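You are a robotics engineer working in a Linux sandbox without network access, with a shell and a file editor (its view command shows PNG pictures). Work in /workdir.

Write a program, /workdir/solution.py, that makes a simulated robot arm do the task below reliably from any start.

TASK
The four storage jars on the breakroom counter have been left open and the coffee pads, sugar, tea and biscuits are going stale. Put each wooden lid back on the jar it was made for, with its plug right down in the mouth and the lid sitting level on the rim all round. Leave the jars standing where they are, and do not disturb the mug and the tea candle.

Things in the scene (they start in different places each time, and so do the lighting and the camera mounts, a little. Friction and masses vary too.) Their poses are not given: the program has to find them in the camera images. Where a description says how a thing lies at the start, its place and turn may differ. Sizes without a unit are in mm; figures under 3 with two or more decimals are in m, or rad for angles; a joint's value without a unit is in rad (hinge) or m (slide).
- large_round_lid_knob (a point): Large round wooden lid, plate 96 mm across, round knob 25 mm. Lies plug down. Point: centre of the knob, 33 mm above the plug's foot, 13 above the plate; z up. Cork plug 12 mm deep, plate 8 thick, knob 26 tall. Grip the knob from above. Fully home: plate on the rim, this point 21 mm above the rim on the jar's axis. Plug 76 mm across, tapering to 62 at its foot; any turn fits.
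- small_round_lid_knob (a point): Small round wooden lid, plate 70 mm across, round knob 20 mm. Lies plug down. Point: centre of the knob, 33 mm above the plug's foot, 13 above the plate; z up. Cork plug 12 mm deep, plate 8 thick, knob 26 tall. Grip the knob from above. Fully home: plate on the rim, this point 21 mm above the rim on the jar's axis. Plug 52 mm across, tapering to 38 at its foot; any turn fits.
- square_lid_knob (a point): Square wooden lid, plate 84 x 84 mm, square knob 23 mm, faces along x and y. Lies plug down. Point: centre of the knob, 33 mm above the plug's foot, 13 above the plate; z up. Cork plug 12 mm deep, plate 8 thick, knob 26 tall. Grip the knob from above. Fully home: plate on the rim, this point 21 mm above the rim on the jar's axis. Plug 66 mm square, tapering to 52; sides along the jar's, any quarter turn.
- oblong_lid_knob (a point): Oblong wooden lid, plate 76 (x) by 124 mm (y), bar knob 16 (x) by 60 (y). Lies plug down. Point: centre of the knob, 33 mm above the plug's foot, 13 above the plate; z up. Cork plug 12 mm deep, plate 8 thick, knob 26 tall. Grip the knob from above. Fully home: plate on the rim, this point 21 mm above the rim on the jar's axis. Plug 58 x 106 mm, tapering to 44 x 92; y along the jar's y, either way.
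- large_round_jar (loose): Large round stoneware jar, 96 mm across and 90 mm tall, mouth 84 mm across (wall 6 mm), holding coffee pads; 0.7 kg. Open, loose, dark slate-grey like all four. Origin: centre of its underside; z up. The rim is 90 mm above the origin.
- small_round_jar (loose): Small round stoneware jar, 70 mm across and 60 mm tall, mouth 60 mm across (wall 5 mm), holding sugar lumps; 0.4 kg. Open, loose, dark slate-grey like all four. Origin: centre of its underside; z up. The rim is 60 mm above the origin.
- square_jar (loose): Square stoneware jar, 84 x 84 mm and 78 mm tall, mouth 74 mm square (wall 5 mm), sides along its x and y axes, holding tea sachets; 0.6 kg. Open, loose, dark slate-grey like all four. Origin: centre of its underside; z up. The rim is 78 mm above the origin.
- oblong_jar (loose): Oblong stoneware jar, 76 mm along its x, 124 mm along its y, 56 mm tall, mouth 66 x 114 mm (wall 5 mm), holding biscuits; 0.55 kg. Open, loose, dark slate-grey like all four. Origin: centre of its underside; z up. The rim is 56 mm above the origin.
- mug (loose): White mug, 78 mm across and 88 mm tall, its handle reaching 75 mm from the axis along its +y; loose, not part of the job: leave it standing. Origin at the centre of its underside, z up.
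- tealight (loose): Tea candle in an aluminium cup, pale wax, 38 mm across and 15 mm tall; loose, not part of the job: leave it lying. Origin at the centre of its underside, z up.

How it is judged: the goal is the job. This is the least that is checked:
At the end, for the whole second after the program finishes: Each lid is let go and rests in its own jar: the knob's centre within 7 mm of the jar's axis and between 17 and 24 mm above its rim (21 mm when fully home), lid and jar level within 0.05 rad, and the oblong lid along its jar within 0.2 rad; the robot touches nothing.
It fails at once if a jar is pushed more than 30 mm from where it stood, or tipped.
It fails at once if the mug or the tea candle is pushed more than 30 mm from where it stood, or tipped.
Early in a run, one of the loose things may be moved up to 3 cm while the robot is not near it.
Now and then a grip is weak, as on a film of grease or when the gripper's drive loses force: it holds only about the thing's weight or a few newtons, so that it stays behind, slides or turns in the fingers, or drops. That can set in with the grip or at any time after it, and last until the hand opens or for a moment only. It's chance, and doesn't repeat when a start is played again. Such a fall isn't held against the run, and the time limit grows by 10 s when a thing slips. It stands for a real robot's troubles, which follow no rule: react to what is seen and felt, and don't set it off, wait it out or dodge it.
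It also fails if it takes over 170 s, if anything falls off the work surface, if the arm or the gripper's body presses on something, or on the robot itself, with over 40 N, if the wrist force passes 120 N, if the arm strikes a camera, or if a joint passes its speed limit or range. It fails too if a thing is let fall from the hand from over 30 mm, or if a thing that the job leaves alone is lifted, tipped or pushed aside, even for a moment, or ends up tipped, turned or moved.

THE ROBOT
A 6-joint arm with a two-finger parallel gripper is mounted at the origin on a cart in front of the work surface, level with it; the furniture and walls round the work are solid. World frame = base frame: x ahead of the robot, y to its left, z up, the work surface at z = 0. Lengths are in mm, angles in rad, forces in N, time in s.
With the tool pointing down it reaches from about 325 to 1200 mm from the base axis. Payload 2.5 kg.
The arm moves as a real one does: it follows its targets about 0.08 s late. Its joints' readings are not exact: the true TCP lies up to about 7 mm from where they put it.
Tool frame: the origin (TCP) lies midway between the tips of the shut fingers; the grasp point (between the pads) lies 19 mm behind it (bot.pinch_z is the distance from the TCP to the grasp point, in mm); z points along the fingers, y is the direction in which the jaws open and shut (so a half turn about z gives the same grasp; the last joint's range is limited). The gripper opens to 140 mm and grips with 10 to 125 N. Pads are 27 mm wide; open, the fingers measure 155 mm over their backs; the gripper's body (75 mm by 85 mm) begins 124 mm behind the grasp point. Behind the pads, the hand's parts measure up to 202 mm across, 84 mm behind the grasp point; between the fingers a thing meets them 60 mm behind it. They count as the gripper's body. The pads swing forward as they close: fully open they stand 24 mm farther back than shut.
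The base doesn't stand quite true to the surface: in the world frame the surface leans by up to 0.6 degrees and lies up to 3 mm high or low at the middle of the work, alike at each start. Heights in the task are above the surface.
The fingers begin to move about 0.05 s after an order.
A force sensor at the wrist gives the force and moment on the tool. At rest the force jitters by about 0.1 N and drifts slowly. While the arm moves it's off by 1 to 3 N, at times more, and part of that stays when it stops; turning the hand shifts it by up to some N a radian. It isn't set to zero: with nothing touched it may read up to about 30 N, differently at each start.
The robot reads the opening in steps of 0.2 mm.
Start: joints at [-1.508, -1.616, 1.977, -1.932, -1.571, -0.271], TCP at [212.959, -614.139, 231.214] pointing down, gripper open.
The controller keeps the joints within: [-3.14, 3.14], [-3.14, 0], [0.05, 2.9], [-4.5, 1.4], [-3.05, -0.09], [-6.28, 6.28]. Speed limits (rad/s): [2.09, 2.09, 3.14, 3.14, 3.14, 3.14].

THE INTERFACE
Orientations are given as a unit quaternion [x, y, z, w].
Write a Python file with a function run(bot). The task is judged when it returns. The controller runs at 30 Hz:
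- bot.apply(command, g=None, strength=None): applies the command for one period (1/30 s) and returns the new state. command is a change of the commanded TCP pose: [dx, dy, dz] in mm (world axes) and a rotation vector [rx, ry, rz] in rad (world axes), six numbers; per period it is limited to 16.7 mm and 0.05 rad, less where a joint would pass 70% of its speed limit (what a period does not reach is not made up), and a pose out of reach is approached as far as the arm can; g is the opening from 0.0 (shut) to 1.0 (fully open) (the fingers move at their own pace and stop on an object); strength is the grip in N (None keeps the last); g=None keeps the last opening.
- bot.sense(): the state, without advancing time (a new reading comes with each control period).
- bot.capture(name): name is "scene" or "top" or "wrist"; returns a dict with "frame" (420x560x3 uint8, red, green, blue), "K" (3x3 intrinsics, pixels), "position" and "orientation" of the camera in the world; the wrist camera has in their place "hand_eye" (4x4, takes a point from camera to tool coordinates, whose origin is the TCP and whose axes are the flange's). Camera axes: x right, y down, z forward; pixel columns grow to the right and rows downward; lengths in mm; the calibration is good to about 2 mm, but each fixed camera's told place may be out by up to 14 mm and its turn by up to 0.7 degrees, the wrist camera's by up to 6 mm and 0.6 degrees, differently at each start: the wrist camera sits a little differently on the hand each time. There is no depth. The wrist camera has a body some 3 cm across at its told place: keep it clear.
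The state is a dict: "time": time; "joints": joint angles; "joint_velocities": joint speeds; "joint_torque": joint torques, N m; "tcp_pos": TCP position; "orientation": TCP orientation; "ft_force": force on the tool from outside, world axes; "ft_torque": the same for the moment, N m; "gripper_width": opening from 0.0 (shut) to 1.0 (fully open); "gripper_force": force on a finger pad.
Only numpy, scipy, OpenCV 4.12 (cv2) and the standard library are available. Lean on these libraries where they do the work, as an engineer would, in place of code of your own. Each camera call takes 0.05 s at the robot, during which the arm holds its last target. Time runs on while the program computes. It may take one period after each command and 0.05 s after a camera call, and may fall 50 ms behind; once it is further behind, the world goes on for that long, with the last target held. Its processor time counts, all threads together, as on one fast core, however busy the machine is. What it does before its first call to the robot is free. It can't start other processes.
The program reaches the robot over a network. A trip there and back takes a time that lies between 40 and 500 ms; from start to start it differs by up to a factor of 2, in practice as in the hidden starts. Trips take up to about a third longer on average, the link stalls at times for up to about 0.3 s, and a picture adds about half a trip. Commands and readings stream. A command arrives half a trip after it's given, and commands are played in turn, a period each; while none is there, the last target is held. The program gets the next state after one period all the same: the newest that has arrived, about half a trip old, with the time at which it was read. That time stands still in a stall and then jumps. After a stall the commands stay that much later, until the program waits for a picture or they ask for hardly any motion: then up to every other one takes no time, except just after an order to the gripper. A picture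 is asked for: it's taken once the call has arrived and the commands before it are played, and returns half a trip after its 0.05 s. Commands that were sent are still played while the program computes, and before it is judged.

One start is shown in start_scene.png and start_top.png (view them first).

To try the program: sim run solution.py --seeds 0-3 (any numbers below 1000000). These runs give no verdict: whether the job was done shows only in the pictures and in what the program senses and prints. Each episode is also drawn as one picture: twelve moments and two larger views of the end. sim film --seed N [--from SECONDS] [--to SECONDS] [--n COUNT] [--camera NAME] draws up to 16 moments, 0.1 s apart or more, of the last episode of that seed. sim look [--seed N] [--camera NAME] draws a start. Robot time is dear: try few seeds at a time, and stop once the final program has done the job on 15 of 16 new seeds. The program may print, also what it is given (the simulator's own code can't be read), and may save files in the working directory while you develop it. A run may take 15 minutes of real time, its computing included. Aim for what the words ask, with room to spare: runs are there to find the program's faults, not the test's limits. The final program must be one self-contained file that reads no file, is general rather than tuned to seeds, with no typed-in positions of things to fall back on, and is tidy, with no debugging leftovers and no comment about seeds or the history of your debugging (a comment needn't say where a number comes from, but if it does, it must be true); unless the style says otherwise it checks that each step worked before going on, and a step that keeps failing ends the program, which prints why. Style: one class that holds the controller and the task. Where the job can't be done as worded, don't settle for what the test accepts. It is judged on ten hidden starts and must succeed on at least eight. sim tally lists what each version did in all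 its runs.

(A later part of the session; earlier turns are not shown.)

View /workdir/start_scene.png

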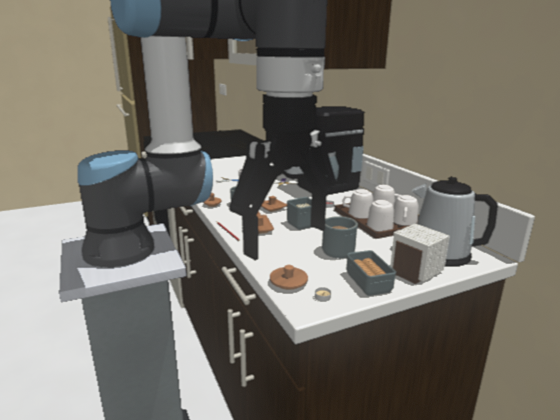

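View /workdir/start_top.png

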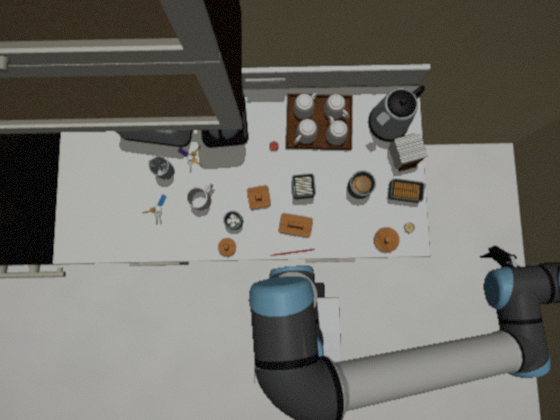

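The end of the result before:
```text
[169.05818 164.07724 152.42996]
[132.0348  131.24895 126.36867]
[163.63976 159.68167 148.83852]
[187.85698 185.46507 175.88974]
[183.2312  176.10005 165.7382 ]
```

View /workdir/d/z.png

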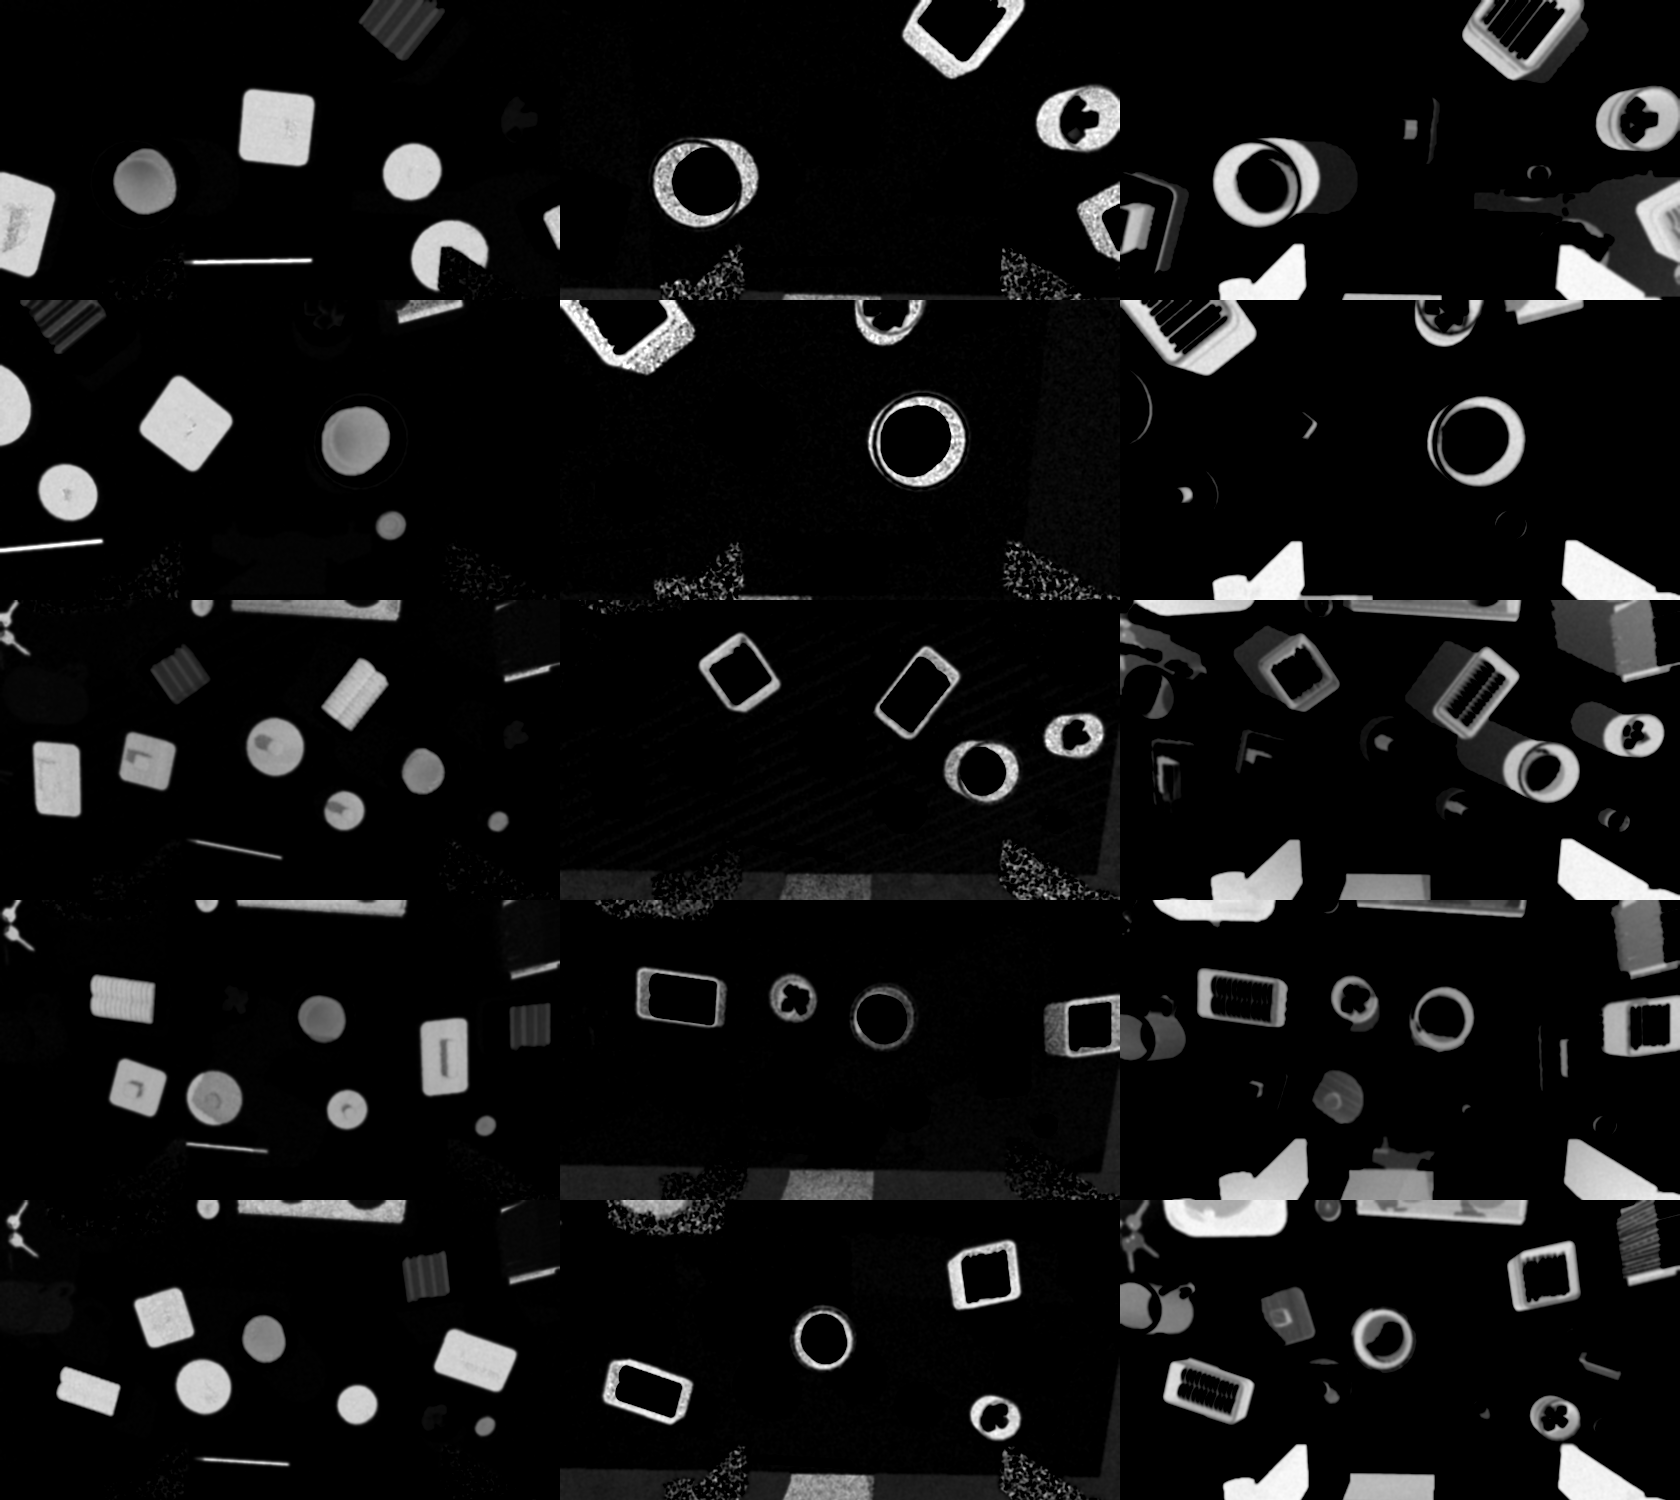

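```bash
cd /workdir; cat > vision_part.py <<'E'
"""Put four wooden lids on their jars, guided by the wrist camera.

Lengths are in mm and angles in rad. A pose is a 4x4 matrix. A jar's frame lies in
the middle of its rim and a lid's in the middle of its plate's underside, so the
two coincide when the lid is home.
"""
from types import SimpleNamespace

import cv2
import numpy as np
from scipy.optimize import least_squares
from scipy.spatial.transform import Rotation

# Half sizes of jar and plate, corner radius, rim height, knob width between the
# jaws, and the turn after which the shape repeats (None: round).
SHAPES = {
    "oblong": SimpleNamespace(half=(38, 62), corner=10, height=56, knob=16, repeat=np.pi),
    "small round": SimpleNamespace(half=(35, 35), corner=35, height=60, knob=20, repeat=None),
    "square": SimpleNamespace(half=(42, 42), corner=10, height=78, knob=23, repeat=np.pi / 2),
    "large round": SimpleNamespace(half=(48, 48), corner=48, height=90, knob=25, repeat=None),
}
PLUG, PLATE, KNOB = 12.0, 8.0, 26.0
OPEN_PAD_CORNERS = np.array([[13.5, -70.0, -24.0], [13.5, 70.0, -24.0]])
FINGER_ROW = 222        # the hand never shows above this row of the wrist picture
GRID = 2.0              # cell size of the maps that are searched for shapes
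#CONSTANTS

class LidFitter:
    """Controller, perception and task sequence."""

    # ------------------------------------------------------------------ geometry

    @staticmethod
    def pose(position, yaw=0.0):
        pose = np.eye(4)
        pose[:3, :3] = Rotation.from_rotvec([0, 0, yaw]).as_matrix()
        pose[:3, 3] = position
        return pose

    @staticmethod
    def nudged(pose, step):
        """The pose shifted by step[:3] and turned about its origin by step[3:]."""
        result = pose.copy()
        result[:3, :3] = cv2.Rodrigues(np.array(step[3:], float))[0] @ pose[:3, :3]
        result[:3, 3] += step[:3]
        return result

    @staticmethod
    def yaw_of(pose):
        return np.arctan2(pose[1, 0], pose[0, 0])

    @staticmethod
    def tilt_of(pose):
        return np.arccos(min(1.0, abs(pose[2, 2])))

    @staticmethod
    def wrap(angle, period):
        return (angle + period / 2) % period - period / 2

    @staticmethod
    def project(K, camera_from_thing, points):
        seen = (points @ camera_from_thing[:3, :3].T + camera_from_thing[:3, 3]) @ K.T
        return seen[:, :2] / np.maximum(seen[:, 2:], 1.0)

    @staticmethod
    def ring(shape, grow=0.0):
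        """The shape's outline in plan, moved outwards by `grow`."""
        angles = (np.arange(64) + 0.5) * np.pi / 32
        rays = np.column_stack([np.cos(angles), np.sin(angles)])
        return np.sign(rays) * (np.array(shape.half) - shape.corner) + rays * (shape.corner + grow)

    def body(self, kind, shape):
        """Points whose convex hull is the jar, or the lid's plate, with rounded edges."""
        if kind == "lid":
            levels = [(PLATE, -1.2), (PLATE - 1.5, 0.0), (1.0, 0.0)]
        else:
            levels = [(-0.5, -1.0), (-2.5, 0.0), (6.0 - shape.height, 0.0), (-shape.height, -4.0)]
        return np.vstack([np.column_stack([self.ring(shape, grow), np.full(64, z)])
                          for z, grow in levels])

    def silhouette(self, view, pose, body):
        """Evenly spaced points of a body's outline: in its frame, as pixels, and normals."""
        pixels = self.project(view.K, view.from_world @ pose, body)
        hull = cv2.convexHull(pixels.astype(np.float32), returnPoints=False).ravel()
        hull = np.append(hull, hull[0])
        sides = np.diff(pixels[hull], axis=0)
        lengths = np.linalg.norm(sides, axis=1) + 1e-9
        along = np.append(0.0, np.cumsum(lengths))
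        at = (np.arange(96) + 0.5) * along[-1] / 96
        side = np.searchsorted(along, at) - 1
        share = ((at - along[side]) / lengths[side])[:, None]
        points = body[hull[side]] * (1 - share) + body[hull[side + 1]] * share
        normals = sides[side][:, ::-1] * [1, -1] / lengths[side, None]
        return points, pixels[hull[side]] + sides[side] * share, normals

    # ---------------------------------------------------------------- perception

    def make_view(self, shot, tool):
        """Colour maps of a wrist picture, with haze and the light's colour taken out."""
        image = shot["frame"].astype(np.float32)
        image -= np.percentile(cv2.blur(image[300:], (7, 7))[::4, ::4], 20, axis=(0, 1))
        samples = image[:FINGER_ROW:4, ::4].reshape(-1, 3)
        brightness = samples.min(axis=1)
        low, high = np.percentile(brightness, [75, 95])
        image /= samples[(brightness >= low) & (brightness <= high)].mean(axis=0)
        sharp = cv2.GaussianBlur(image, (0, 0), 0.6)
        red, green, blue = cv2.split(np.maximum(cv2.GaussianBlur(image, (0, 0), 1.2), 0))
        hand = (np.maximum(red, green) < 0.13).astype(np.uint8)
        hand[:FINGER_ROW] = 0
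        hand = cv2.morphologyEx(hand, cv2.MORPH_OPEN, np.ones((5, 5), np.uint8))
        cool = (green + blue) / 2
        return SimpleNamespace(
            K=shot["K"], tool=tool, from_world=np.linalg.inv(tool @ self.hand_eye),
            brightness=sharp[..., 1], hidden=cv2.dilate(hand, np.ones((11, 11), np.uint8)),
            colour={"lid": (red - blue) / (red + blue + 0.05) / 0.3,
                    "jar": (cool - red) / (cool + 0.05) / 0.05},
            contrast={"lid": sharp[..., 0] - 2 * sharp[..., 2], "jar": -sharp[..., 0]})

    def hide(self, view, pose, body):
        """A copy of the view in which the pixels covered by a body are ignored."""
        outline = self.silhouette(view, pose, body)[1].round().astype(np.int32)
        hidden = cv2.fillConvexPoly(view.hidden.copy(), outline, 1)
        cv2.polylines(hidden, [outline], True, 1, 7)
        return SimpleNamespace(**{**vars(view), "hidden": hidden})

    @staticmethod
    def sample(image, pixels, outside=0):
        pixels = pixels.astype(np.float32)
        return cv2.remap(image, pixels[..., 0], pixels[..., 1], cv2.INTER_LINEAR,
                         borderValue=outside)

    def find_edges(self, view, kind, pixels, normals, reach):
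        """Along each normal: offset of the thing's edge, whether found, whether in sight."""
        offsets = np.arange(-reach - 4, reach + 4.1, 0.5)
        lines = pixels[:, None] + offsets[:, None] * normals[:, None]
        contrast = self.sample(view.contrast[kind], lines)
        colour = self.sample(view.colour[kind], lines)
        hidden = self.sample(view.hidden, lines, outside=1)
        middle = len(offsets) // 2
        in_sight = ~hidden[:, middle - 4:middle + 5].any(axis=1)
        at = np.arange(8, len(offsets) - 8)
        drop = contrast[:, at - 1] - contrast[:, at + 1]
        inside = np.max([colour[:, at - k] for k in (2, 4, 6, 8)], axis=0)
        fits = (inside > 0.8) & (colour[:, at + 6] < 1.0) & (hidden[:, at] == 0)
        score = drop * fits * np.exp(-0.5 * (offsets[at] / reach) ** 2)
        rows, best = np.arange(len(pixels)), score.argmax(axis=1)
        before, peak, after = (contrast[rows, at[best] + k - 1] - contrast[rows, at[best] + k + 1]
                               for k in (-1, 0, 1))
        vertex = 0.5 * (after - before) / np.maximum(2 * peak - before - after, 1e-6)
        found = in_sight & (score[rows, best] > 0.025) & (abs(vertex) < 1.5)
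        return offsets[at[best]] + 0.5 * np.clip(vertex, -1, 1), found, in_sight

    def fit(self, views, kind, shape, guess, height_play=6.0, tilt_play=0.002):
        """Refine a pose until the model's outline lies on the edges in all the views.

        `match` in the result is the share of the visible outline that does so, and
        `seen` the share of the outline that is visible.
        """
        body = self.body(kind, shape)
        play = np.array([30, 30, height_play, tilt_play, tilt_play, 0.5 if shape.repeat else 1e-3])
        step = np.zeros(6)

        def misfit(trial):
            pose = self.nudged(guess, trial * play)
            parts = [((self.project(view.K, view.from_world @ pose, points) - edges) * normals).sum(1)
                     for view, points, edges, normals in targets]
            return np.concatenate(parts + [0.5 * trial])

        for reach in (8, 5, 3, 2):
            targets, visible = [], 0
            for view in views:
                points, pixels, normals = self.silhouette(view, self.nudged(guess, step * play), body)
                offset, found, in_sight = self.find_edges(view, kind, pixels, normals, reach)
                edges = pixels + offset[:, None] * normals
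                targets.append((view, points[found], edges[found], normals[found]))
                visible += in_sight.sum()
            step = least_squares(misfit, step, loss="cauchy", f_scale=reach / 4, x_scale="jac",
                                 ftol=1e-3, max_nfev=12).x
        hits = (abs(misfit(step)[:-6]) < 1.0).sum()
        return SimpleNamespace(pose=self.nudged(guess, step * play), match=hits / max(visible, 24),
                               seen=visible / (96 * len(views)))

    def candidates(self, view, kind, shape, centre, radius, count):
        """Level poses at the height of `centre` where the colours suggest the shape."""
        mask = ((view.colour[kind] > 1) & (view.hidden == 0)).astype(np.uint8)
        if kind == "jar":
            mask = cv2.morphologyEx(mask, cv2.MORPH_OPEN, np.ones((2, 2), np.uint8))
            for blob in cv2.findContours(mask, cv2.RETR_EXTERNAL, cv2.CHAIN_APPROX_SIMPLE)[0]:
                cv2.fillConvexPoly(mask, cv2.convexHull(blob), 1)
        evidence = (2.0 * mask - 1).astype(np.float32) * (view.hidden == 0)
        margin = int((np.hypot(*shape.half) + 10) / GRID)
        cells = int(radius / GRID)
        corner = np.array(centre[:2]) - (cells + margin) * GRID
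        level = centre[2] + (PLATE if kind == "lid" else -shape.height) / 2
        plane = np.array([[GRID, 0, corner[0]], [0, GRID, corner[1]], [0, 0, level], [0, 0, 1]])
        plan = cv2.warpPerspective(evidence, view.K @ view.from_world[:3] @ plane,
                                   (2 * (cells + margin) + 1,) * 2,
                                   flags=cv2.INTER_LINEAR | cv2.WARP_INVERSE_MAP)
        yaws = np.arange(0, shape.repeat - 0.01, np.pi / 18) if shape.repeat else [0.0]
        scores = []
        for yaw in yaws:
            turn = self.pose([0, 0, 0], yaw)[:2, :2]
            template = np.zeros((2 * margin + 1,) * 2, np.float32)
            for grow, value in ((9.0, -1), (0.0, 1)):
                outline = self.ring(shape, grow) @ turn.T / GRID + margin
                cv2.fillConvexPoly(template, (outline * 8).astype(np.int32), value, shift=3)
            scores.append(cv2.matchTemplate(plan, template / abs(template).sum(), cv2.TM_CCORR))
        best, best_yaw = np.max(scores, axis=0), np.argmax(scores, axis=0)
        poses = []
        for _ in range(count):
            _, score, _, (col, row) = cv2.minMaxLoc(best)
            if score < 0.3:
                break
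            place = corner + (np.array([col, row]) + margin) * GRID
            poses.append(self.pose([*place, centre[2]], yaws[best_yaw[row, col]]))
            cv2.circle(best, (col, row), int(40 / GRID), -1, -1)
        return poses

    def search(self, view, kind, shape, centre, radius, count=1, height_play=6.0):
        """The best fit of a level thing near `centre`, or None if there is no good one."""
        fits = [self.fit([view], kind, shape, guess, height_play)
                for guess in self.candidates(view, kind, shape, centre, radius, count)]
        fits = [fit for fit in fits if fit.match > 0.6 and fit.seen > 0.4
                and abs(fit.pose[2, 3] - centre[2]) < 4 * height_play + 8]
        return max(fits, key=lambda fit: fit.match * fit.seen ** 0.5, default=None)

    def pad_corners(self, views):
        """Pixels of the open pads' inner front corners, which stand still in all views."""
        image = np.max([view.brightness for view in views], axis=0)
        told = self.project(views[0].K, np.linalg.inv(self.hand_eye), OPEN_PAD_CORNERS)
        corners = []
        for (col, row), outwards in zip(told, np.sign(told[:, 0] - told[:, 0].mean())):
            cols = col + outwards * np.arange(-25, 25, 0.25)
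            rows = row + np.arange(-25, 35, 0.25)
            patch = self.sample(image, np.dstack(np.meshgrid(cols, rows)))
            dark = patch < 0.5 * np.median(patch[:, :8])
            tip = np.argmax(dark.sum(axis=1) > 24)
            face = np.argmax(dark[tip + 12:tip + 28].mean(axis=0) > 0.5)
            tip = np.argmax(dark[:, face + 10:face + 34].mean(axis=1) > 0.5)
            corners.append([cols[face] - outwards * 0.125, rows[tip] - 0.125])
        return np.array(corners)

    def calibrate(self, views):
        """Correct the camera's mounting so that the pads appear where they are."""
        corners = self.pad_corners(views)
        play = np.array([2.5, 2.5, 2.5, 0.004, 0.004, 0.004])

        def misfit(trial):
            from_tool = np.linalg.inv(self.nudged(self.hand_eye, trial * play))
            error = self.project(views[0].K, from_tool, OPEN_PAD_CORNERS) - corners
            return np.append(error.ravel() / 0.3, trial)

        step = least_squares(misfit, np.zeros(6)).x
        if abs(step).max() > 4:
            return False
        self.hand_eye = self.nudged(self.hand_eye, step * play)
        for view in views:
            view.from_world = np.linalg.inv(view.tool @ self.hand_eye)
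        return True
E
cat > t3.py <<'E'
import pickle,glob,time,sys
from vision_part import *
np.set_printoptions(linewidth=200,precision=2,suppress=True)
def tool(s):
    T=np.eye(4); T[:3,:3]=Rotation.from_quat(s['orientation']).as_matrix(); T[:3,3]=s['tcp_pos']; return T
for f in sorted(glob.glob('d/q*.pkl')):
    sh=[s for s in pickle.load(open(f,'rb'))[0] if s['name']=='wrist']
    L=LidFitter(); L.hand_eye=sh[0]['hand_eye'].copy()
    V=[L.make_view(s,tool(s['s'])) for s in sh]
    op=[v for v,s in zip(V,sh) if s['s']['gripper_width']>.99]
    print(f,L.pad_corners(op).ravel(),L.calibrate(op),(L.hand_eye-sh[0]['hand_eye'])[:3,3])
    V=[L.make_view(s,tool(s['s'])) for s in sh]
    t=time.time();n=0
    for kind in ('jar','lid'):
      for name,shape in SHAPES.items():
        print(' ',kind,name)
        for i,v in enumerate(V):
            c=np.linalg.inv(v.from_world)[:3,3]; n+=1
            r=L.search(v,kind,shape,[c[0]-30,c[1],shape.height if kind=='jar' else 12],c[2]*.33,2)
            if r: print('     ',i,'camz %d off %3d'%(c[2],np.linalg.norm(c[:2]-r.pose[:2,3])),r.pose[:3,3],'%.1f m%.2f s%.2f'%(np.degrees(L.yaw_of(r.pose)),r.match,r.seen))
    print((time.time()-t)/n)
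E
python3 t3.py
```

```text
d/q92216947.pkl [184.8  243.16 438.81 244.22] True [ 3.73 -0.8  -0.89]
  jar oblong
      0 camz 464 off 135 [ 417.86 -387.49   52.54] 31.6 m0.98 s0.91
      1 camz 464 off 162 [ 415.58 -389.08   48.77] 31.8 m0.98 s0.94
      2 camz 464 off  34 [ 415.9  -388.44   53.29] 31.6 m0.97 s1.00
  jar small round
      0 camz 464 off  18 [ 518.87 -293.06   55.98] 0.0 m0.99 s1.00
      1 camz 464 off 125 [ 519.98 -292.93   51.79] -0.0 m0.99 s1.00
      2 camz 464 off 108 [ 518.84 -292.04   51.78] -0.0 m0.95 s0.76
      3 camz 354 off  17 [ 519.01 -292.34   55.02] 0.0 m0.99 s1.00
  jar square
      4 camz 354 off  39 [ 617.17 -151.3    73.76] 52.3 m0.90 s1.00
      5 camz 464 off 166 [ 618.29 -154.25   73.83] 52.3 m0.93 s0.59
  jar large round
      5 camz 464 off 162 [446.16 119.25  69.47] 0.0 m0.79 s1.00
      7 camz 354 off  74 [450.29 114.95  85.1 ] -0.0 m0.77 s0.72
      8 camz 354 off  74 [450.15 114.97  85.26] -0.0 m0.75 s0.67
      9 camz 354 off  74 [450.17 114.97  85.01] -0.0 m0.78 s0.71
      10 camz 354 off  74 [450.21 114.97  85.05] -0.0 m0.76 s0.69
  lid oblong
      7 camz 354 off 175 [387.88 298.98  -0.14] 69.8 m0.96 s0.57
      8 camz 354 off 175 [387.92 298.76   0.55] 69.8 m0.99 s0.88
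      9 camz 354 off 175 [387.85 298.88   0.28] 69.8 m0.99 s1.00
      10 camz 354 off 175 [387.88 298.87   0.27] 69.7 m0.98 s1.00
  lid small round
      0 camz 464 off 108 [ 457.45 -184.92   -3.04] -0.0 m0.99 s1.00
      1 camz 464 off  61 [ 458.83 -185.2    -0.63] 0.0 m0.99 s1.00
      3 camz 354 off 109 [ 457.43 -184.17   -0.55] -0.0 m0.99 s1.00
      4 camz 354 off 138 [ 455.2  -186.83    0.62] -0.0 m0.98 s1.00
      5 camz 464 off 164 [ 456.92 -191.31    0.01] -0.0 m0.99 s1.00
      8 camz 354 off  85 [447.   102.19  -7.27] -0.0 m0.60 s0.84
  lid square
      5 camz 464 off   8 [508.33 -26.22   1.42] 84.1 m1.00 s1.00
      6 camz 354 off   8 [508.54 -25.76   4.09] 84.1 m0.96 s1.00
      7 camz 354 off 144 [408.9  276.5   28.32] 69.7 m0.62 s0.74
  lid large round
      0 camz 464 off 158 [ 350.47 -240.92    0.81] -0.0 m1.00 s0.92
      1 camz 464 off  62 [ 351.84 -240.56    3.09] 0.0 m0.99 s1.00
      2 camz 464 off 165 [ 349.9  -239.65    0.3 ] -0.0 m1.00 s1.00
      3 camz 354 off 159 [ 350.35 -240.29    2.57] -0.0 m0.96 s0.89
0.025206674229015003
d/q92217241.pkl [182.78 240.16 443.79 238.72] True [ 0.26 -1.03  4.01]
  jar oblong
      7 camz 349 off  83 [571.06 211.84  50.17] 25.8 m0.95 s0.66
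      8 camz 349 off  83 [571.07 211.87  50.09] 25.8 m0.92 s0.66
      9 camz 349 off  83 [571.07 211.88  50.03] 25.8 m0.95 s0.66
      10 camz 349 off  83 [571.08 211.88  50.02] 25.9 m0.95 s0.66
  jar small round
      0 camz 459 off 138 [ 629.3  -332.43   55.77] 0.0 m1.00 s0.51
  jar square
      4 camz 349 off 117 [617.8  -68.28  71.72] 34.7 m0.97 s1.00
      5 camz 459 off 124 [618.2  -71.57  68.92] 34.9 m1.00 s0.54
  jar large round
  lid oblong
      4 camz 349 off  95 [ 497.51 -159.05   37.68] 51.3 m0.60 s0.92
      8 camz 349 off 187 [368.55 300.89   3.09] 4.4 m0.66 s0.79
      9 camz 349 off 187 [368.53 300.93   2.95] 4.5 m0.70 s1.00
      10 camz 349 off 187 [368.49 300.63   2.79] 4.5 m0.68 s1.00
  lid small round
      5 camz 459 off  71 [428.65 -29.28  -1.08] 0.0 m1.00 s1.00
      6 camz 349 off  70 [429.51 -29.51   1.83] -0.0 m1.00 s1.00
  lid square
      0 camz 459 off 111 [ 509.2  -171.78    1.92] 51.3 m0.99 s1.00
      1 camz 459 off 111 [ 509.6  -173.65    1.03] 51.3 m0.99 s1.00
      3 camz 349 off 111 [ 509.7  -172.04    4.22] 51.2 m0.99 s1.00
      4 camz 349 off  82 [ 508.44 -173.26    5.  ] 51.2 m0.97 s1.00
      5 camz 459 off 143 [ 508.52 -176.25    1.64] 51.3 m1.00 s1.00
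  lid large round
      5 camz 459 off  75 [514.65  41.31   2.05] -0.0 m0.98 s1.00
      6 camz 349 off  75 [515.44  41.19   3.52] -0.0 m0.98 s1.00
      7 camz 349 off 129 [514.82  38.21   3.25] -0.0 m1.00 s1.00
      8 camz 349 off 129 [514.84  38.23   3.12] -0.0 m0.98 s1.00
      9 camz 349 off 129 [514.83  38.28   3.25] -0.0 m0.99 s1.00
      10 camz 349 off 129 [514.82  38.25   3.19] -0.0 m0.99 s1.00
0.02832033688371832
d/q92219288.pkl [180.54 238.16 439.54 237.22] True [-0.18  0.37  2.38]
  jar oblong
      0 camz 641 off 120 [ 596.5  -167.51   50.43] 52.0 m0.95 s1.00
      1 camz 641 off 129 [ 596.68 -170.1    46.07] 51.7 m0.94 s1.00
      4 camz 371 off 130 [ 598.46 -170.72   48.64] 51.9 m0.84 s0.78
      5 camz 371 off 122 [ 599.06 -166.75   48.66] 52.0 m0.92 s0.77
  jar small round
      0 camz 641 off 150 [ 532.68 -424.14   43.2 ] -0.0 m0.99 s1.00
  jar square
      1 camz 641 off 173 [624.67  96.77  68.76] 33.7 m0.97 s1.00
      2 camz 641 off 110 [624.63  94.61  70.22] 33.5 m0.98 s1.00
      3 camz 371 off 113 [626.36  93.06  69.26] 33.8 m0.98 s0.56
  jar large round
      1 camz 641 off 225 [ 479.81 -271.68   85.61] -0.0 m0.97 s1.00
      5 camz 371 off  59 [ 479.92 -273.76   74.02] -0.0 m0.74 s0.91
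  lid oblong
      2 camz 641 off 173 [461.63 320.5    0.34] 84.8 m0.99 s1.00
  lid small round
      0 camz 641 off 169 [ 424.83 -149.3    -3.72] 0.0 m0.99 s1.00
      1 camz 641 off 174 [ 404.82 -164.18   -6.13] -0.0 m0.99 s1.00
      5 camz 371 off 176 [ 407.28 -158.36    1.37] -0.0 m1.00 s0.73
  lid square
      1 camz 641 off 229 [491.5  169.82  -2.06] 74.5 m0.95 s1.00
      2 camz 641 off  47 [492.54 166.1    1.92] 74.4 m0.97 s1.00
      3 camz 371 off  46 [493.62 166.28   5.04] 74.7 m0.96 s1.00
  lid large round
      0 camz 641 off 234 [514.37 -40.91  -1.03] -0.0 m0.99 s1.00
      1 camz 641 off  27 [514.33 -45.05   0.21] 0.0 m1.00 s1.00
      2 camz 641 off 216 [514.5  -49.41  -3.42] -0.0 m0.98 s1.00
      4 camz 371 off  25 [516.21 -45.07   3.92] 0.0 m0.98 s1.00
0.03330253064632416
d/q92219532.pkl [186.54 237.41 446.56 237.97] True [-0.44 -2.63  3.02]
  jar oblong
      2 camz 640 off  58 [590.12 197.1   49.06] 172.5 m0.97 s1.00
      3 camz 370 off  57 [588.27 198.72  50.42] 172.4 m0.95 s1.00
  jar small round
      1 camz 640 off  90 [589.21  24.15  49.77] -0.0 m0.98 s1.00
      2 camz 640 off 156 [590.15  20.2   47.46] -0.0 m0.93 s1.00
      4 camz 370 off  90 [587.67  25.61  52.8 ] 0.0 m1.00 s1.00
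  jar square
      0 camz 640 off 148 [ 547.54 -419.17   72.85] 8.1 m0.80 s1.00
  jar large round
      0 camz 640 off 163 [ 558.41 -109.19   83.95] -0.0 m0.92 s1.00
      1 camz 640 off  62 [ 558.62 -110.61   87.14] -0.0 m0.79 s1.00
      4 camz 370 off  66 [ 558.89 -114.38   60.62] 0.0 m1.00 s1.00
  lid oblong
      0 camz 640 off  61 [ 483.64 -296.73    2.66] 96.5 m0.99 s1.00
      3 camz 370 off 112 [430.73 199.22  38.27] 70.3 m0.83 s0.67
      5 camz 370 off  61 [ 497.04 -316.      6.14] 96.6 m0.90 s1.00
  lid small round
      0 camz 640 off 173 [ 407.32 -158.86   -6.29] 0.0 m0.99 s1.00
      1 camz 640 off 173 [ 407.21 -164.25   -6.51] 0.0 m1.00 s1.00
      5 camz 370 off 175 [ 406.19 -157.17   -0.71] 0.0 m0.99 s0.75
  lid square
      2 camz 640 off  96 [446.19 191.85   0.24] 70.4 m1.00 s1.00
      3 camz 370 off  98 [444.19 193.5    2.87] 70.2 m0.95 s0.84
  lid large round
      1 camz 640 off 160 [427.89  64.36  -1.48] -0.0 m1.00 s1.00
      2 camz 640 off 154 [428.61  61.6    0.19] 0.0 m0.99 s1.00
      4 camz 370 off 163 [425.97  66.59   0.56] 0.0 m0.99 s0.83
0.03454722464084625
d/q92219747.pkl [187.29 242.91 439.8  243.97] True [ 3.95 -1.77 -2.1 ]
  jar oblong
      2 camz 645 off 138 [447.81 267.33  45.09] 160.6 m1.00 s1.00
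      3 camz 375 off 135 [439.88 254.21  42.94] 160.5 m0.65 s0.56
  jar small round
      0 camz 645 off 143 [ 404.1  -304.83   47.37] 0.0 m0.97 s1.00
      5 camz 375 off 143 [ 403.7  -302.58   49.67] 0.0 m0.96 s0.73
  jar square
      0 camz 645 off  82 [ 625.58 -262.88   69.32] 12.2 m0.97 s1.00
      1 camz 645 off 233 [ 628.41 -269.94   61.89] 11.3 m0.96 s1.00
      5 camz 375 off  83 [ 626.45 -260.25   74.01] 12.1 m0.98 s0.57
  jar large round
      2 camz 645 off 200 [537.44 -33.04  64.  ] 0.0 m0.78 s1.00
      4 camz 375 off  34 [532.21 -19.33  59.65] -0.0 m0.99 s1.00
  lid oblong
      0 camz 645 off 109 [ 497.73 -371.44    1.27] 161.9 m0.99 s1.00
      5 camz 375 off 106 [ 498.54 -368.71    6.15] 161.9 m0.99 s1.00
  lid small round
      0 camz 645 off 156 [ 420.22 -176.66  -10.13] 0.0 m0.99 s1.00
      1 camz 645 off 179 [ 421.11 -183.26   -6.53] 0.0 m1.00 s1.00
      2 camz 645 off 196 [534.13 -28.54  40.43] -0.0 m0.84 s1.00
      4 camz 375 off 176 [ 421.93 -180.05    2.54] 0.0 m1.00 s0.57
      5 camz 375 off 157 [ 421.1  -174.28   -1.62] 0.0 m0.99 s0.82
  lid square
      1 camz 645 off 197 [566.54 143.8   -7.24] 16.0 m0.98 s1.00
      2 camz 645 off  37 [567.52 139.18  -2.27] 16.0 m0.99 s1.00
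      3 camz 375 off  34 [567.12 141.84   3.4 ] 16.0 m0.99 s1.00
  lid large round
      1 camz 645 off 163 [451.47  83.07  -5.95] -0.0 m0.97 s1.00
      2 camz 645 off 127 [453.02  78.81  -1.41] 0.0 m0.99 s1.00
      3 camz 375 off 125 [452.76  81.5    3.41] -0.0 m1.00 s0.82
      4 camz 375 off 165 [452.    85.25   0.97] 0.0 m1.00 s1.00
0.0329334040482839
```

```bash
cd /workdir; python3 - <<'E'
s=open('vision_part.py').read()
s=s.replace('''        inside = np.max([colour[:, at - k] for k in (2, 4, 6, 8)], axis=0)
        fits = (inside > 0.8) & (colour[:, at + 6] < 1.0) & (hidden[:, at] == 0)
        score = drop * fits''','''        lasting = contrast[:, at - 2] - np.max([contrast[:, at + k] for k in (2, 4, 6, 8)], axis=0)
        inside = np.max([colour[:, at - k] for k in (1, 2, 3, 4, 6, 8)], axis=0)
        fits = (inside > 0.8) & (colour[:, at + 5] < 1.0) & (hidden[:, at] == 0)
        score = np.minimum(drop, lasting) * fits''')
s=s.replace("cv2.GaussianBlur(image, (0, 0), 1.2)","cv2.GaussianBlur(image, (0, 0), 0.9)").replace("(cool + 0.05) / 0.05","(np.minimum(cool, 0.3) + 0.05) / 0.05")
open('vision_part.py','w').write(s)
E
python3 t3.py | grep -A7 "jar large" | grep -v lid
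cat > t4.py <<'E'
import pickle,glob,time,sys
from vision_part import *
np.set_printoptions(linewidth=200,precision=2,suppress=True)
def tool(s):
    T=np.eye(4); T[:3,:3]=Rotation.from_quat(s['orientation']).as_matrix(); T[:3,3]=s['tcp_pos']; return T
tiles=[]
for f,i,c in [(0,8,(450,115)),(1,3,(455,-360)),(2,5,(480,-273)),(3,4,(558,-110)),(4,4,(532,-20)),(4,1,(532,-20))]:
    sh=[s for s in pickle.load(open(sorted(glob.glob('d/q*.pkl'))[f],'rb'))[0] if s['name']=='wrist']
    L=LidFitter(); L.hand_eye=sh[0]['hand_eye'].copy(); v=L.make_view(sh[i],tool(sh[i]['s']))
    shape=SHAPES['large round']; g=L.candidates(v,'jar',shape,[*c,90],50,1)[0]; r=L.fit([v],'jar',shape,g); print(g[:3,3],r.pose[:3,3],r.match)
    _,px,n=L.silhouette(v,r.pose,L.body('jar',shape)); o,fo,vis=L.find_edges(v,'jar',px,n,3)
    c=px.mean(0).astype(int)-75; im=cv2.resize(cv2.copyMakeBorder(sh[i]['frame'],80,80,80,80,0)[c[1]+80:c[1]+230,c[0]+80:c[0]+230,::-1],None,fx=4,fy=4,interpolation=cv2.INTER_CUBIC)
    for p,e,k in zip(px,px+o[:,None]*n,fo):
        cv2.circle(im,tuple(((p-c+.5)*4).astype(int).tolist()),1,(0,0,255),-1)
        if k: cv2.circle(im,tuple(((e-c+.5)*4).astype(int).tolist()),1,(0,255,0),-1)
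    tiles.append(im)
cv2.imwrite('d/z.png',np.vstack([np.hstack(tiles[:3]),np.hstack(tiles[3:])]))
E
python3 t4.py
```

View /workdir/d/z.png

```text
  jar large round
      5 camz 464 off 155 [450.82 112.78  78.87] 0.0 m0.79 s1.00
      7 camz 354 off  74 [450.25 114.94  85.21] -0.0 m0.87 s0.73
      8 camz 354 off  74 [450.17 114.94  85.17] -0.0 m0.88 s0.67
      9 camz 354 off  74 [450.16 114.94  85.12] -0.0 m0.85 s0.69
      10 camz 354 off  74 [450.21 114.92  85.04] -0.0 m0.82 s0.69
      7 camz 354 off 175 [387.91 298.9    0.14] 69.7 m1.00 s0.55
--
  jar large round
      0 camz 459 off  88 [ 488.79 -370.16   64.72] -0.0 m0.71 s1.00
      2 camz 459 off  46 [ 493.02 -362.64   70.07] 0.0 m0.65 s1.00
      3 camz 349 off  77 [ 490.4  -360.2    86.47] 0.0 m0.98 s1.00
      4 camz 349 off  95 [ 497.51 -159.06   37.68] 51.3 m0.61 s0.91
      8 camz 349 off 187 [368.55 300.89   3.09] 4.4 m0.66 s0.79
      9 camz 349 off 187 [368.53 300.93   2.95] 4.5 m0.70 s1.00
--
  jar large round
      1 camz 641 off 225 [ 479.81 -271.68   85.61] -0.0 m0.97 s1.00
      5 camz 371 off  58 [ 481.79 -271.67   86.28] -0.0 m0.85 s0.90
      2 camz 641 off 173 [461.63 320.5    0.34] 84.8 m0.99 s1.00
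      0 camz 641 off 169 [ 424.89 -149.34   -3.47] 0.0 m1.00 s1.00
      1 camz 641 off 174 [ 404.82 -164.18   -6.13] -0.0 m0.99 s1.00
--
  jar large round
      0 camz 640 off 161 [ 558.29 -110.66   86.86] -0.0 m0.94 s1.00
      1 camz 640 off  61 [ 558.56 -110.07   89.3 ] -0.0 m0.89 s1.00
      4 camz 370 off  60 [ 557.1  -109.25   86.02] 0.0 m0.88 s1.00
      0 camz 640 off  61 [ 483.64 -296.73    2.66] 96.5 m0.99 s1.00
      3 camz 370 off 112 [430.73 199.22  38.27] 70.3 m0.83 s0.67
      5 camz 370 off  61 [ 497.04 -316.      6.14] 96.6 m0.90 s1.00
--
  jar large round
      2 camz 645 off 201 [537.26 -33.32  62.72] 0.0 m0.79 s1.00
      4 camz 375 off  31 [533.19 -22.17  85.36] -0.0 m0.75 s1.00
      0 camz 645 off 109 [ 497.73 -371.44    1.27] 161.9 m0.99 s1.00
      5 camz 375 off 106 [ 498.52 -368.74    6.08] 161.9 m1.00 s1.00
      0 camz 645 off 156 [ 420.22 -176.66  -10.13] 0.0 m0.99 s1.00
[448. 111.  90.] [445.84 114.    84.57] 0.890625
[ 489. -362.   90.] [ 490.35 -361.16   90.37] 0.9791666666666666
[ 478. -277.   90.] [ 481.86 -271.2    88.58] 0.8604651162790697
[ 560. -124.   90.] [ 557.43 -112.48   89.2 ] 0.8854166666666666
[526. -22.  90.] [528.8  -24.41  83.19] 0.7395833333333334
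[528. -28.  90.] [531.13 -25.64  51.38] 0.75
```

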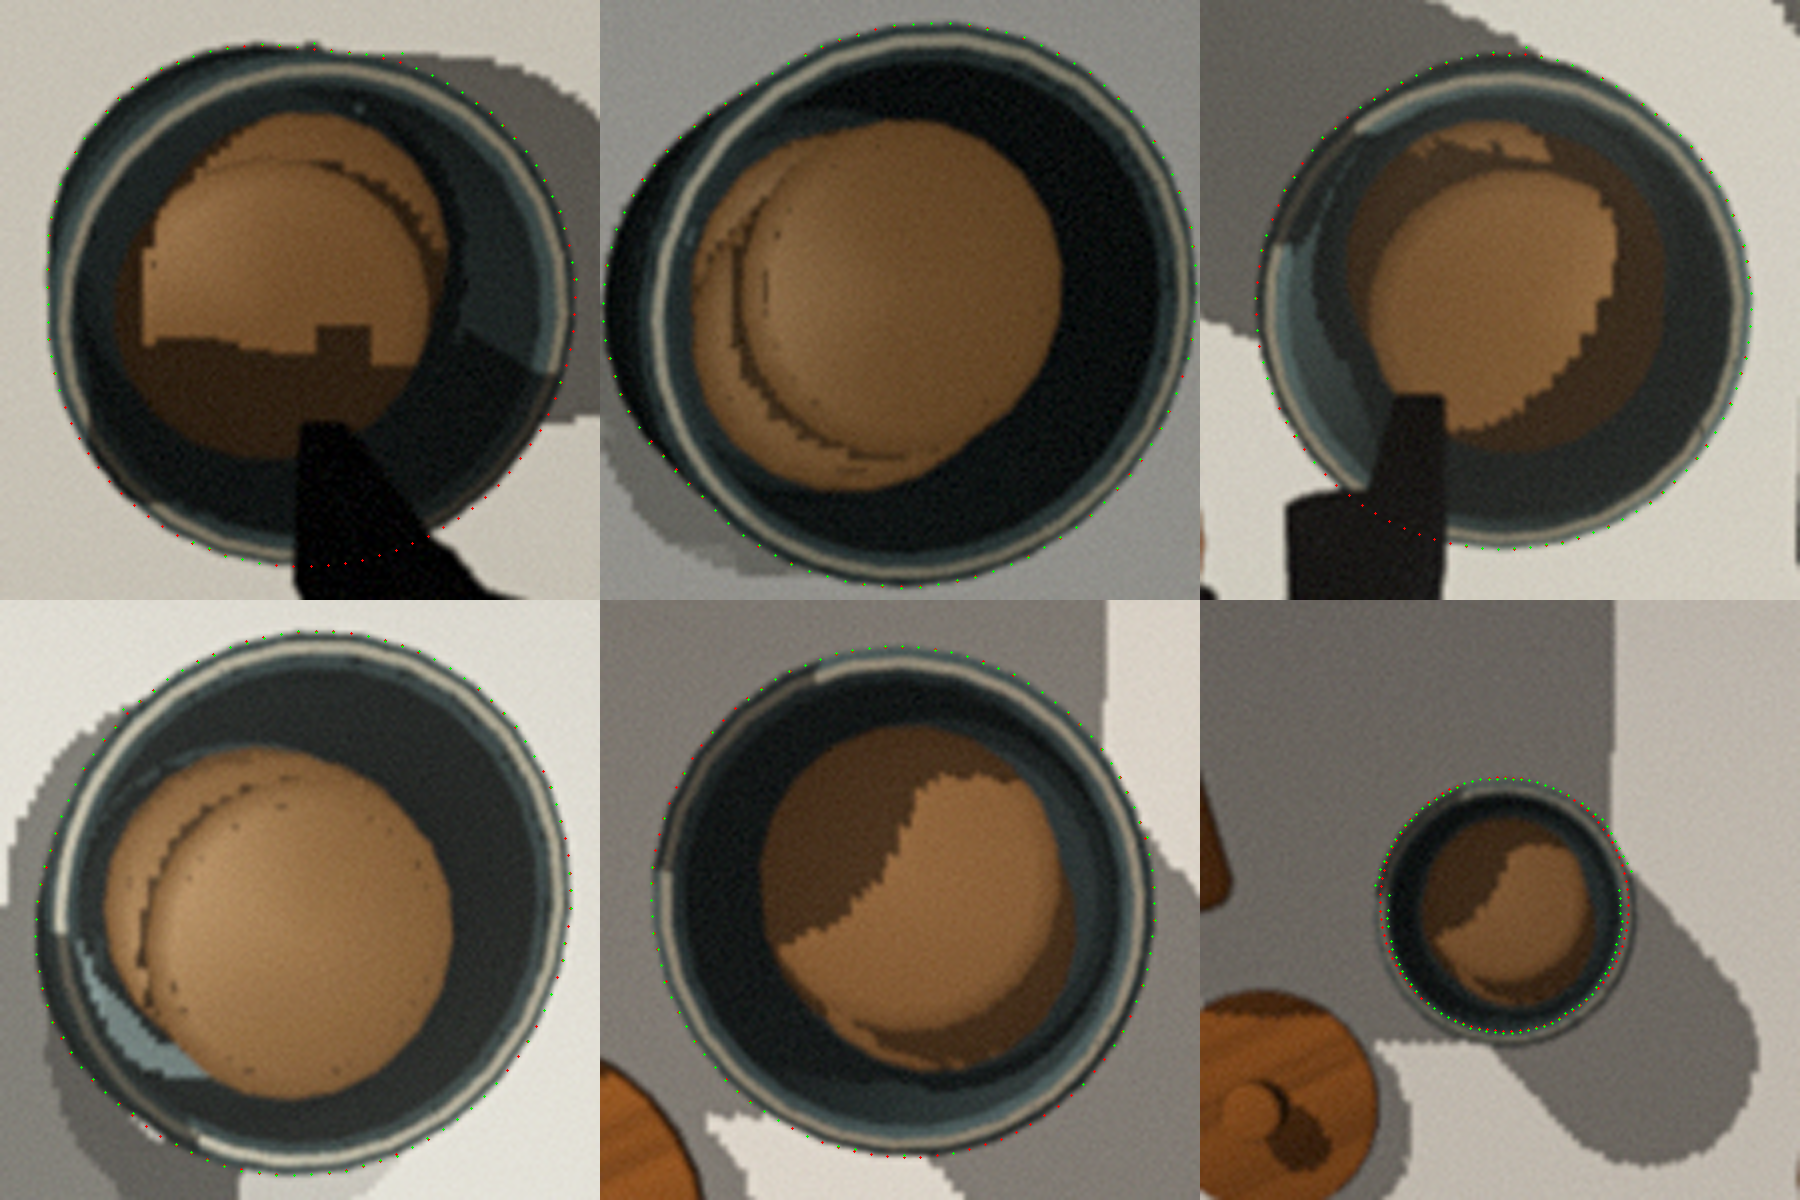

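```bash
cd /workdir; cat > ba.py <<'E'
import pickle,glob,time,sys
from vision_part import *
from scipy.sparse import lil_matrix
np.set_printoptions(linewidth=200,precision=3,suppress=True)
def tool(s):
    T=np.eye(4); T[:3,:3]=Rotation.from_quat(s['orientation']).as_matrix(); T[:3,3]=s['tcp_pos']; return T
obs=[];objs=[];HE=[];PC=[]
for fi,f in enumerate(sorted(glob.glob('d/q*.pkl'))):
    sh=[s for s in pickle.load(open(f,'rb'))[0] if s['name']=='wrist'][:9]
    L=LidFitter(); L.hand_eye=sh[0]['hand_eye'].copy()
    V=[L.make_view(s,tool(s['s'])) for s in sh]
    op=[v for v,s in zip(V,sh) if s['s']['gripper_width']>.99]; PC.append(L.pad_corners(op)); L.calibrate(op); HE.append(L.hand_eye)
    V=[L.make_view(s,tool(s['s'])) for s in sh]
    for ki,kind in enumerate(('jar','lid')):
      for si,(name,shape) in enumerate(SHAPES.items()):
        rs=[]
        for i,v in enumerate(V):
            c=np.linalg.inv(v.from_world)[:3,3]
            r=L.search(v,kind,shape,[c[0]-30,c[1],(shape.height if kind=='jar' else 12)-7],c[2]*.55,2)
            if r and r.match>.85 and r.seen>.6: rs.append((v,r))
        if not rs: continue
        med=np.median([r.pose[:2,3] for v,r in rs],0)
        rs=[(v,r) for v,r in rs if np.linalg.norm(r.pose[:2,3]-med)<11]
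        if len(rs)<2: continue
        P=rs[0][1].pose
        for v,r in rs:
            Q=r.pose.copy()
            if shape.repeat: Q=L.pose(Q[:3,3],L.yaw_of(P)+L.wrap(L.yaw_of(Q)-L.yaw_of(P),shape.repeat))
            pts,px,n=L.silhouette(v,Q,L.body(kind,shape)); o,fo,_=L.find_edges(v,kind,px,n,2)
            d=np.maximum(abs(pts[:,:2])-(np.array(shape.half)-shape.corner),0)*np.sign(pts[:,:2]); d/=np.linalg.norm(d,axis=1,keepdims=True)+1e-9
            cr=(abs(d).sum(1)-1)*(shape.repeat is not None)
            low=(pts[:,2]<-8)
            obs.append((fi,len(objs),ki,si,v.tool,pts[fo],np.c_[d,0*cr][fo],cr[fo],low[fo],(px+o[:,None]*n)[fo],n[fo]))
        objs.append((fi,kind,name,P,shape.height if kind=='jar' else 12))
K=V[0].K; print(len(obs),len(objs))
# globals: px bias(2), grow(8), corner(2), low grow, f, k1
G=15
def res(x,free):
    g=x[:G]*free; he=x[G:G+30].reshape(5,6); ob=x[G+30:].reshape(-1,4); out=[]
    H=[L.nudged(HE[i],he[i]*[1,1,1,.002,.002,.002]) for i in range(5)]
    def proj(T,p):
        c=p@T[:3,:3].T+T[:3,3]; u=c[:,:2]/c[:,2:]; u=u*(1+g[13]*.01)*(1+.01*g[14]*(u**2).sum(1,keepdims=True)); return u*K[0,0]+K[:2,2]
    for fi,oi,ki,si,T,p,d,cr,low,e,n in obs:
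        P=L.nudged(objs[oi][3],[*ob[oi,:3],0,0,ob[oi,3]*.01])
        q=p+d*(g[2+4*ki+si]-g[10+ki]*cr+g[12]*low)[:,None]
        out.append(((proj(np.linalg.inv(T@H[fi])@P,q)-e)*n).sum(1)+g[ki])
    pr=[x[:G]*.1,he.ravel()*.3,ob[:,3]*.01]
    return np.concatenate(out+pr)
x=np.zeros(G+30+4*len(objs))
for free in ([1]*13+[0,0],[1]*13+[0,1],[1]*15):
    r=least_squares(res,x,args=(np.array(free),),loss='soft_l1',f_scale=.3,max_nfev=25); x=r.x
    print('cost',r.cost,'mad',np.median(abs(r.fun)),'px',x[:2],'grow',x[2:10],'corner',x[10:12],'low',x[12],'f,k1',x[13:15]); print(x[G:G+30].reshape(5,6))
    ob=x[G+30:].reshape(-1,4)
    for fi in range(5): print('  ',[f"{o[1][0]}{o[2][:2]}({o[3][0,3]:.0f},{o[3][1,3]:.0f}) {o[3][2,3]+b[2]-o[4]:.1f}" for o,b in zip(objs,ob) if o[0]==fi])
E
time python3 ba.py
```

```text
115 30
cost 382.34256049961493 mad 0.18467527983692442 px [ 0.15  -0.118] grow [-0.645 -0.58   0.    -0.425 -0.505 -0.77  -0.476 -0.64 ] corner [1.98  2.564] low -0.3049224412595457 f,k1 [-0.  0.]
[[-1.587  1.604 -1.656  2.318  0.443 -1.118]
 [-2.685  0.218 -1.473 -0.766  2.84  -1.273]
 [ 0.102 -0.012 -2.231 -0.052  3.258 -0.273]
 [ 0.028  0.022  0.498  2.632 -2.724  0.304]
 [-0.027  0.016  3.696  4.694  0.671  1.547]]
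   ['job(418,-388) 0.6', 'jsm(519,-293) 1.5', 'jla(450,115) -1.1', 'lsm(457,-185) -0.8', 'lsq(509,-22) -1.5', 'lla(350,-241) -0.9']
   ['job(572,217) -0.5', 'jsm(633,-332) 1.4', 'lob(368,304) -4.4', 'lsm(429,-22) -1.1', 'lsq(509,-172) -0.9', 'lla(515,41) -1.9']
   ['job(597,-167) 0.3', 'lob(462,321) -2.2', 'lsm(405,-164) -0.1', 'lsq(492,170) -0.9', 'lla(514,-41) -0.8']
   ['job(590,200) -2.7', 'jsm(588,25) -3.3', 'jla(558,-109) -2.4', 'lob(498,-322) -1.7', 'lsm(407,-159) -2.7', 'lsq(445,194) -3.8', 'lla(427,70) -3.4']
   ['job(445,275) -7.0', 'jsm(404,-305) -5.9', 'lob(498,-371) -5.7', 'lsm(420,-177) -6.0', 'lsq(567,144) -7.8', 'lla(450,90) -6.8']
cost 380.3384210071339 mad 0.18627314782111204 px [ 0.154 -0.111] grow [-0.667 -0.509 -0.    -0.446 -0.531 -0.772 -0.48  -0.639] corner [1.991 2.565] low -0.2792884077476961 f,k1 [ 0.    -0.142]
[[-1.612  1.572  0.002  2.266  0.424 -1.111]
 [-2.694  0.216  0.004 -0.762  2.816 -1.266]
 [-0.001  0.     0.    -0.061  3.252 -0.244]
 [-0.002  0.002 -0.001  2.615 -2.753  0.306]
 [ 0.003 -0.002  0.     4.682  0.681  1.517]]
   ['job(418,-388) -0.8', 'jsm(519,-293) 0.5', 'jla(450,115) -2.6', 'lsm(457,-185) -2.3', 'lsq(509,-22) -3.0', 'lla(350,-241) -2.4']
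   ['job(572,217) -1.7', 'jsm(633,-332) 0.1', 'lob(368,304) -5.6', 'lsm(429,-22) -2.4', 'lsq(509,-172) -2.3', 'lla(515,41) -3.3']
   ['job(597,-167) -1.5', 'lob(462,321) -4.1', 'lsm(405,-164) -2.1', 'lsq(492,170) -3.1', 'lla(514,-41) -2.9']
   ['job(590,200) -1.9', 'jsm(588,25) -2.8', 'jla(558,-109) -1.6', 'lob(498,-322) -0.9', 'lsm(407,-159) -2.0', 'lsq(445,194) -3.2', 'lla(427,70) -2.7']
   ['job(445,275) -2.9', 'jsm(404,-305) -1.9', 'lob(498,-371) -1.7', 'lsm(420,-177) -2.1', 'lsq(567,144) -3.9', 'lla(450,90) -2.9']
cost 369.98908931005053 mad 0.18157236097787327 px [-0.056 -0.213] grow [-0.415 -0.29   0.    -0.187 -0.368 -0.656 -0.367 -0.525] corner [2.    2.546] low -0.2044638444850279 f,k1 [ 0.395 -0.292]
[[-1.513  1.659  0.003  2.339  0.67  -1.082]
 [-2.729  0.374  0.004 -0.585  3.151 -1.262]
 [-0.001  0.001 -0.001  0.075  3.542 -0.178]
 [ 0.001  0.003 -0.001  2.696 -2.427  0.377]
 [ 0.002 -0.001  0.001  4.737  0.846  1.545]]
   ['job(418,-388) -2.5', 'jsm(519,-293) -0.9', 'jla(450,115) -4.3', 'lsm(457,-185) -3.7', 'lsq(509,-22) -4.2', 'lla(350,-241) -4.0']
   ['job(572,217) -3.1', 'jsm(633,-332) -0.8', 'lob(368,304) -7.2', 'lsm(429,-22) -3.7', 'lsq(509,-172) -3.6', 'lla(515,41) -4.5']
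   ['job(597,-167) -3.0', 'lob(462,321) -5.5', 'lsm(405,-164) -4.1', 'lsq(492,170) -4.9', 'lla(514,-41) -4.3']
   ['job(590,200) -3.3', 'jsm(588,25) -4.0', 'jla(558,-109) -3.2', 'lob(498,-322) -3.1', 'lsm(407,-159) -3.9', 'lsq(445,194) -5.1', 'lla(427,70) -4.6']
   ['job(445,275) -4.5', 'jsm(404,-305) -3.7', 'lob(498,-371) -3.7', 'lsm(420,-177) -4.1', 'lsq(567,144) -5.1', 'lla(450,90) -4.6']

real	1m10.069s
user	1m46.025s
sys	0m0.690s
```

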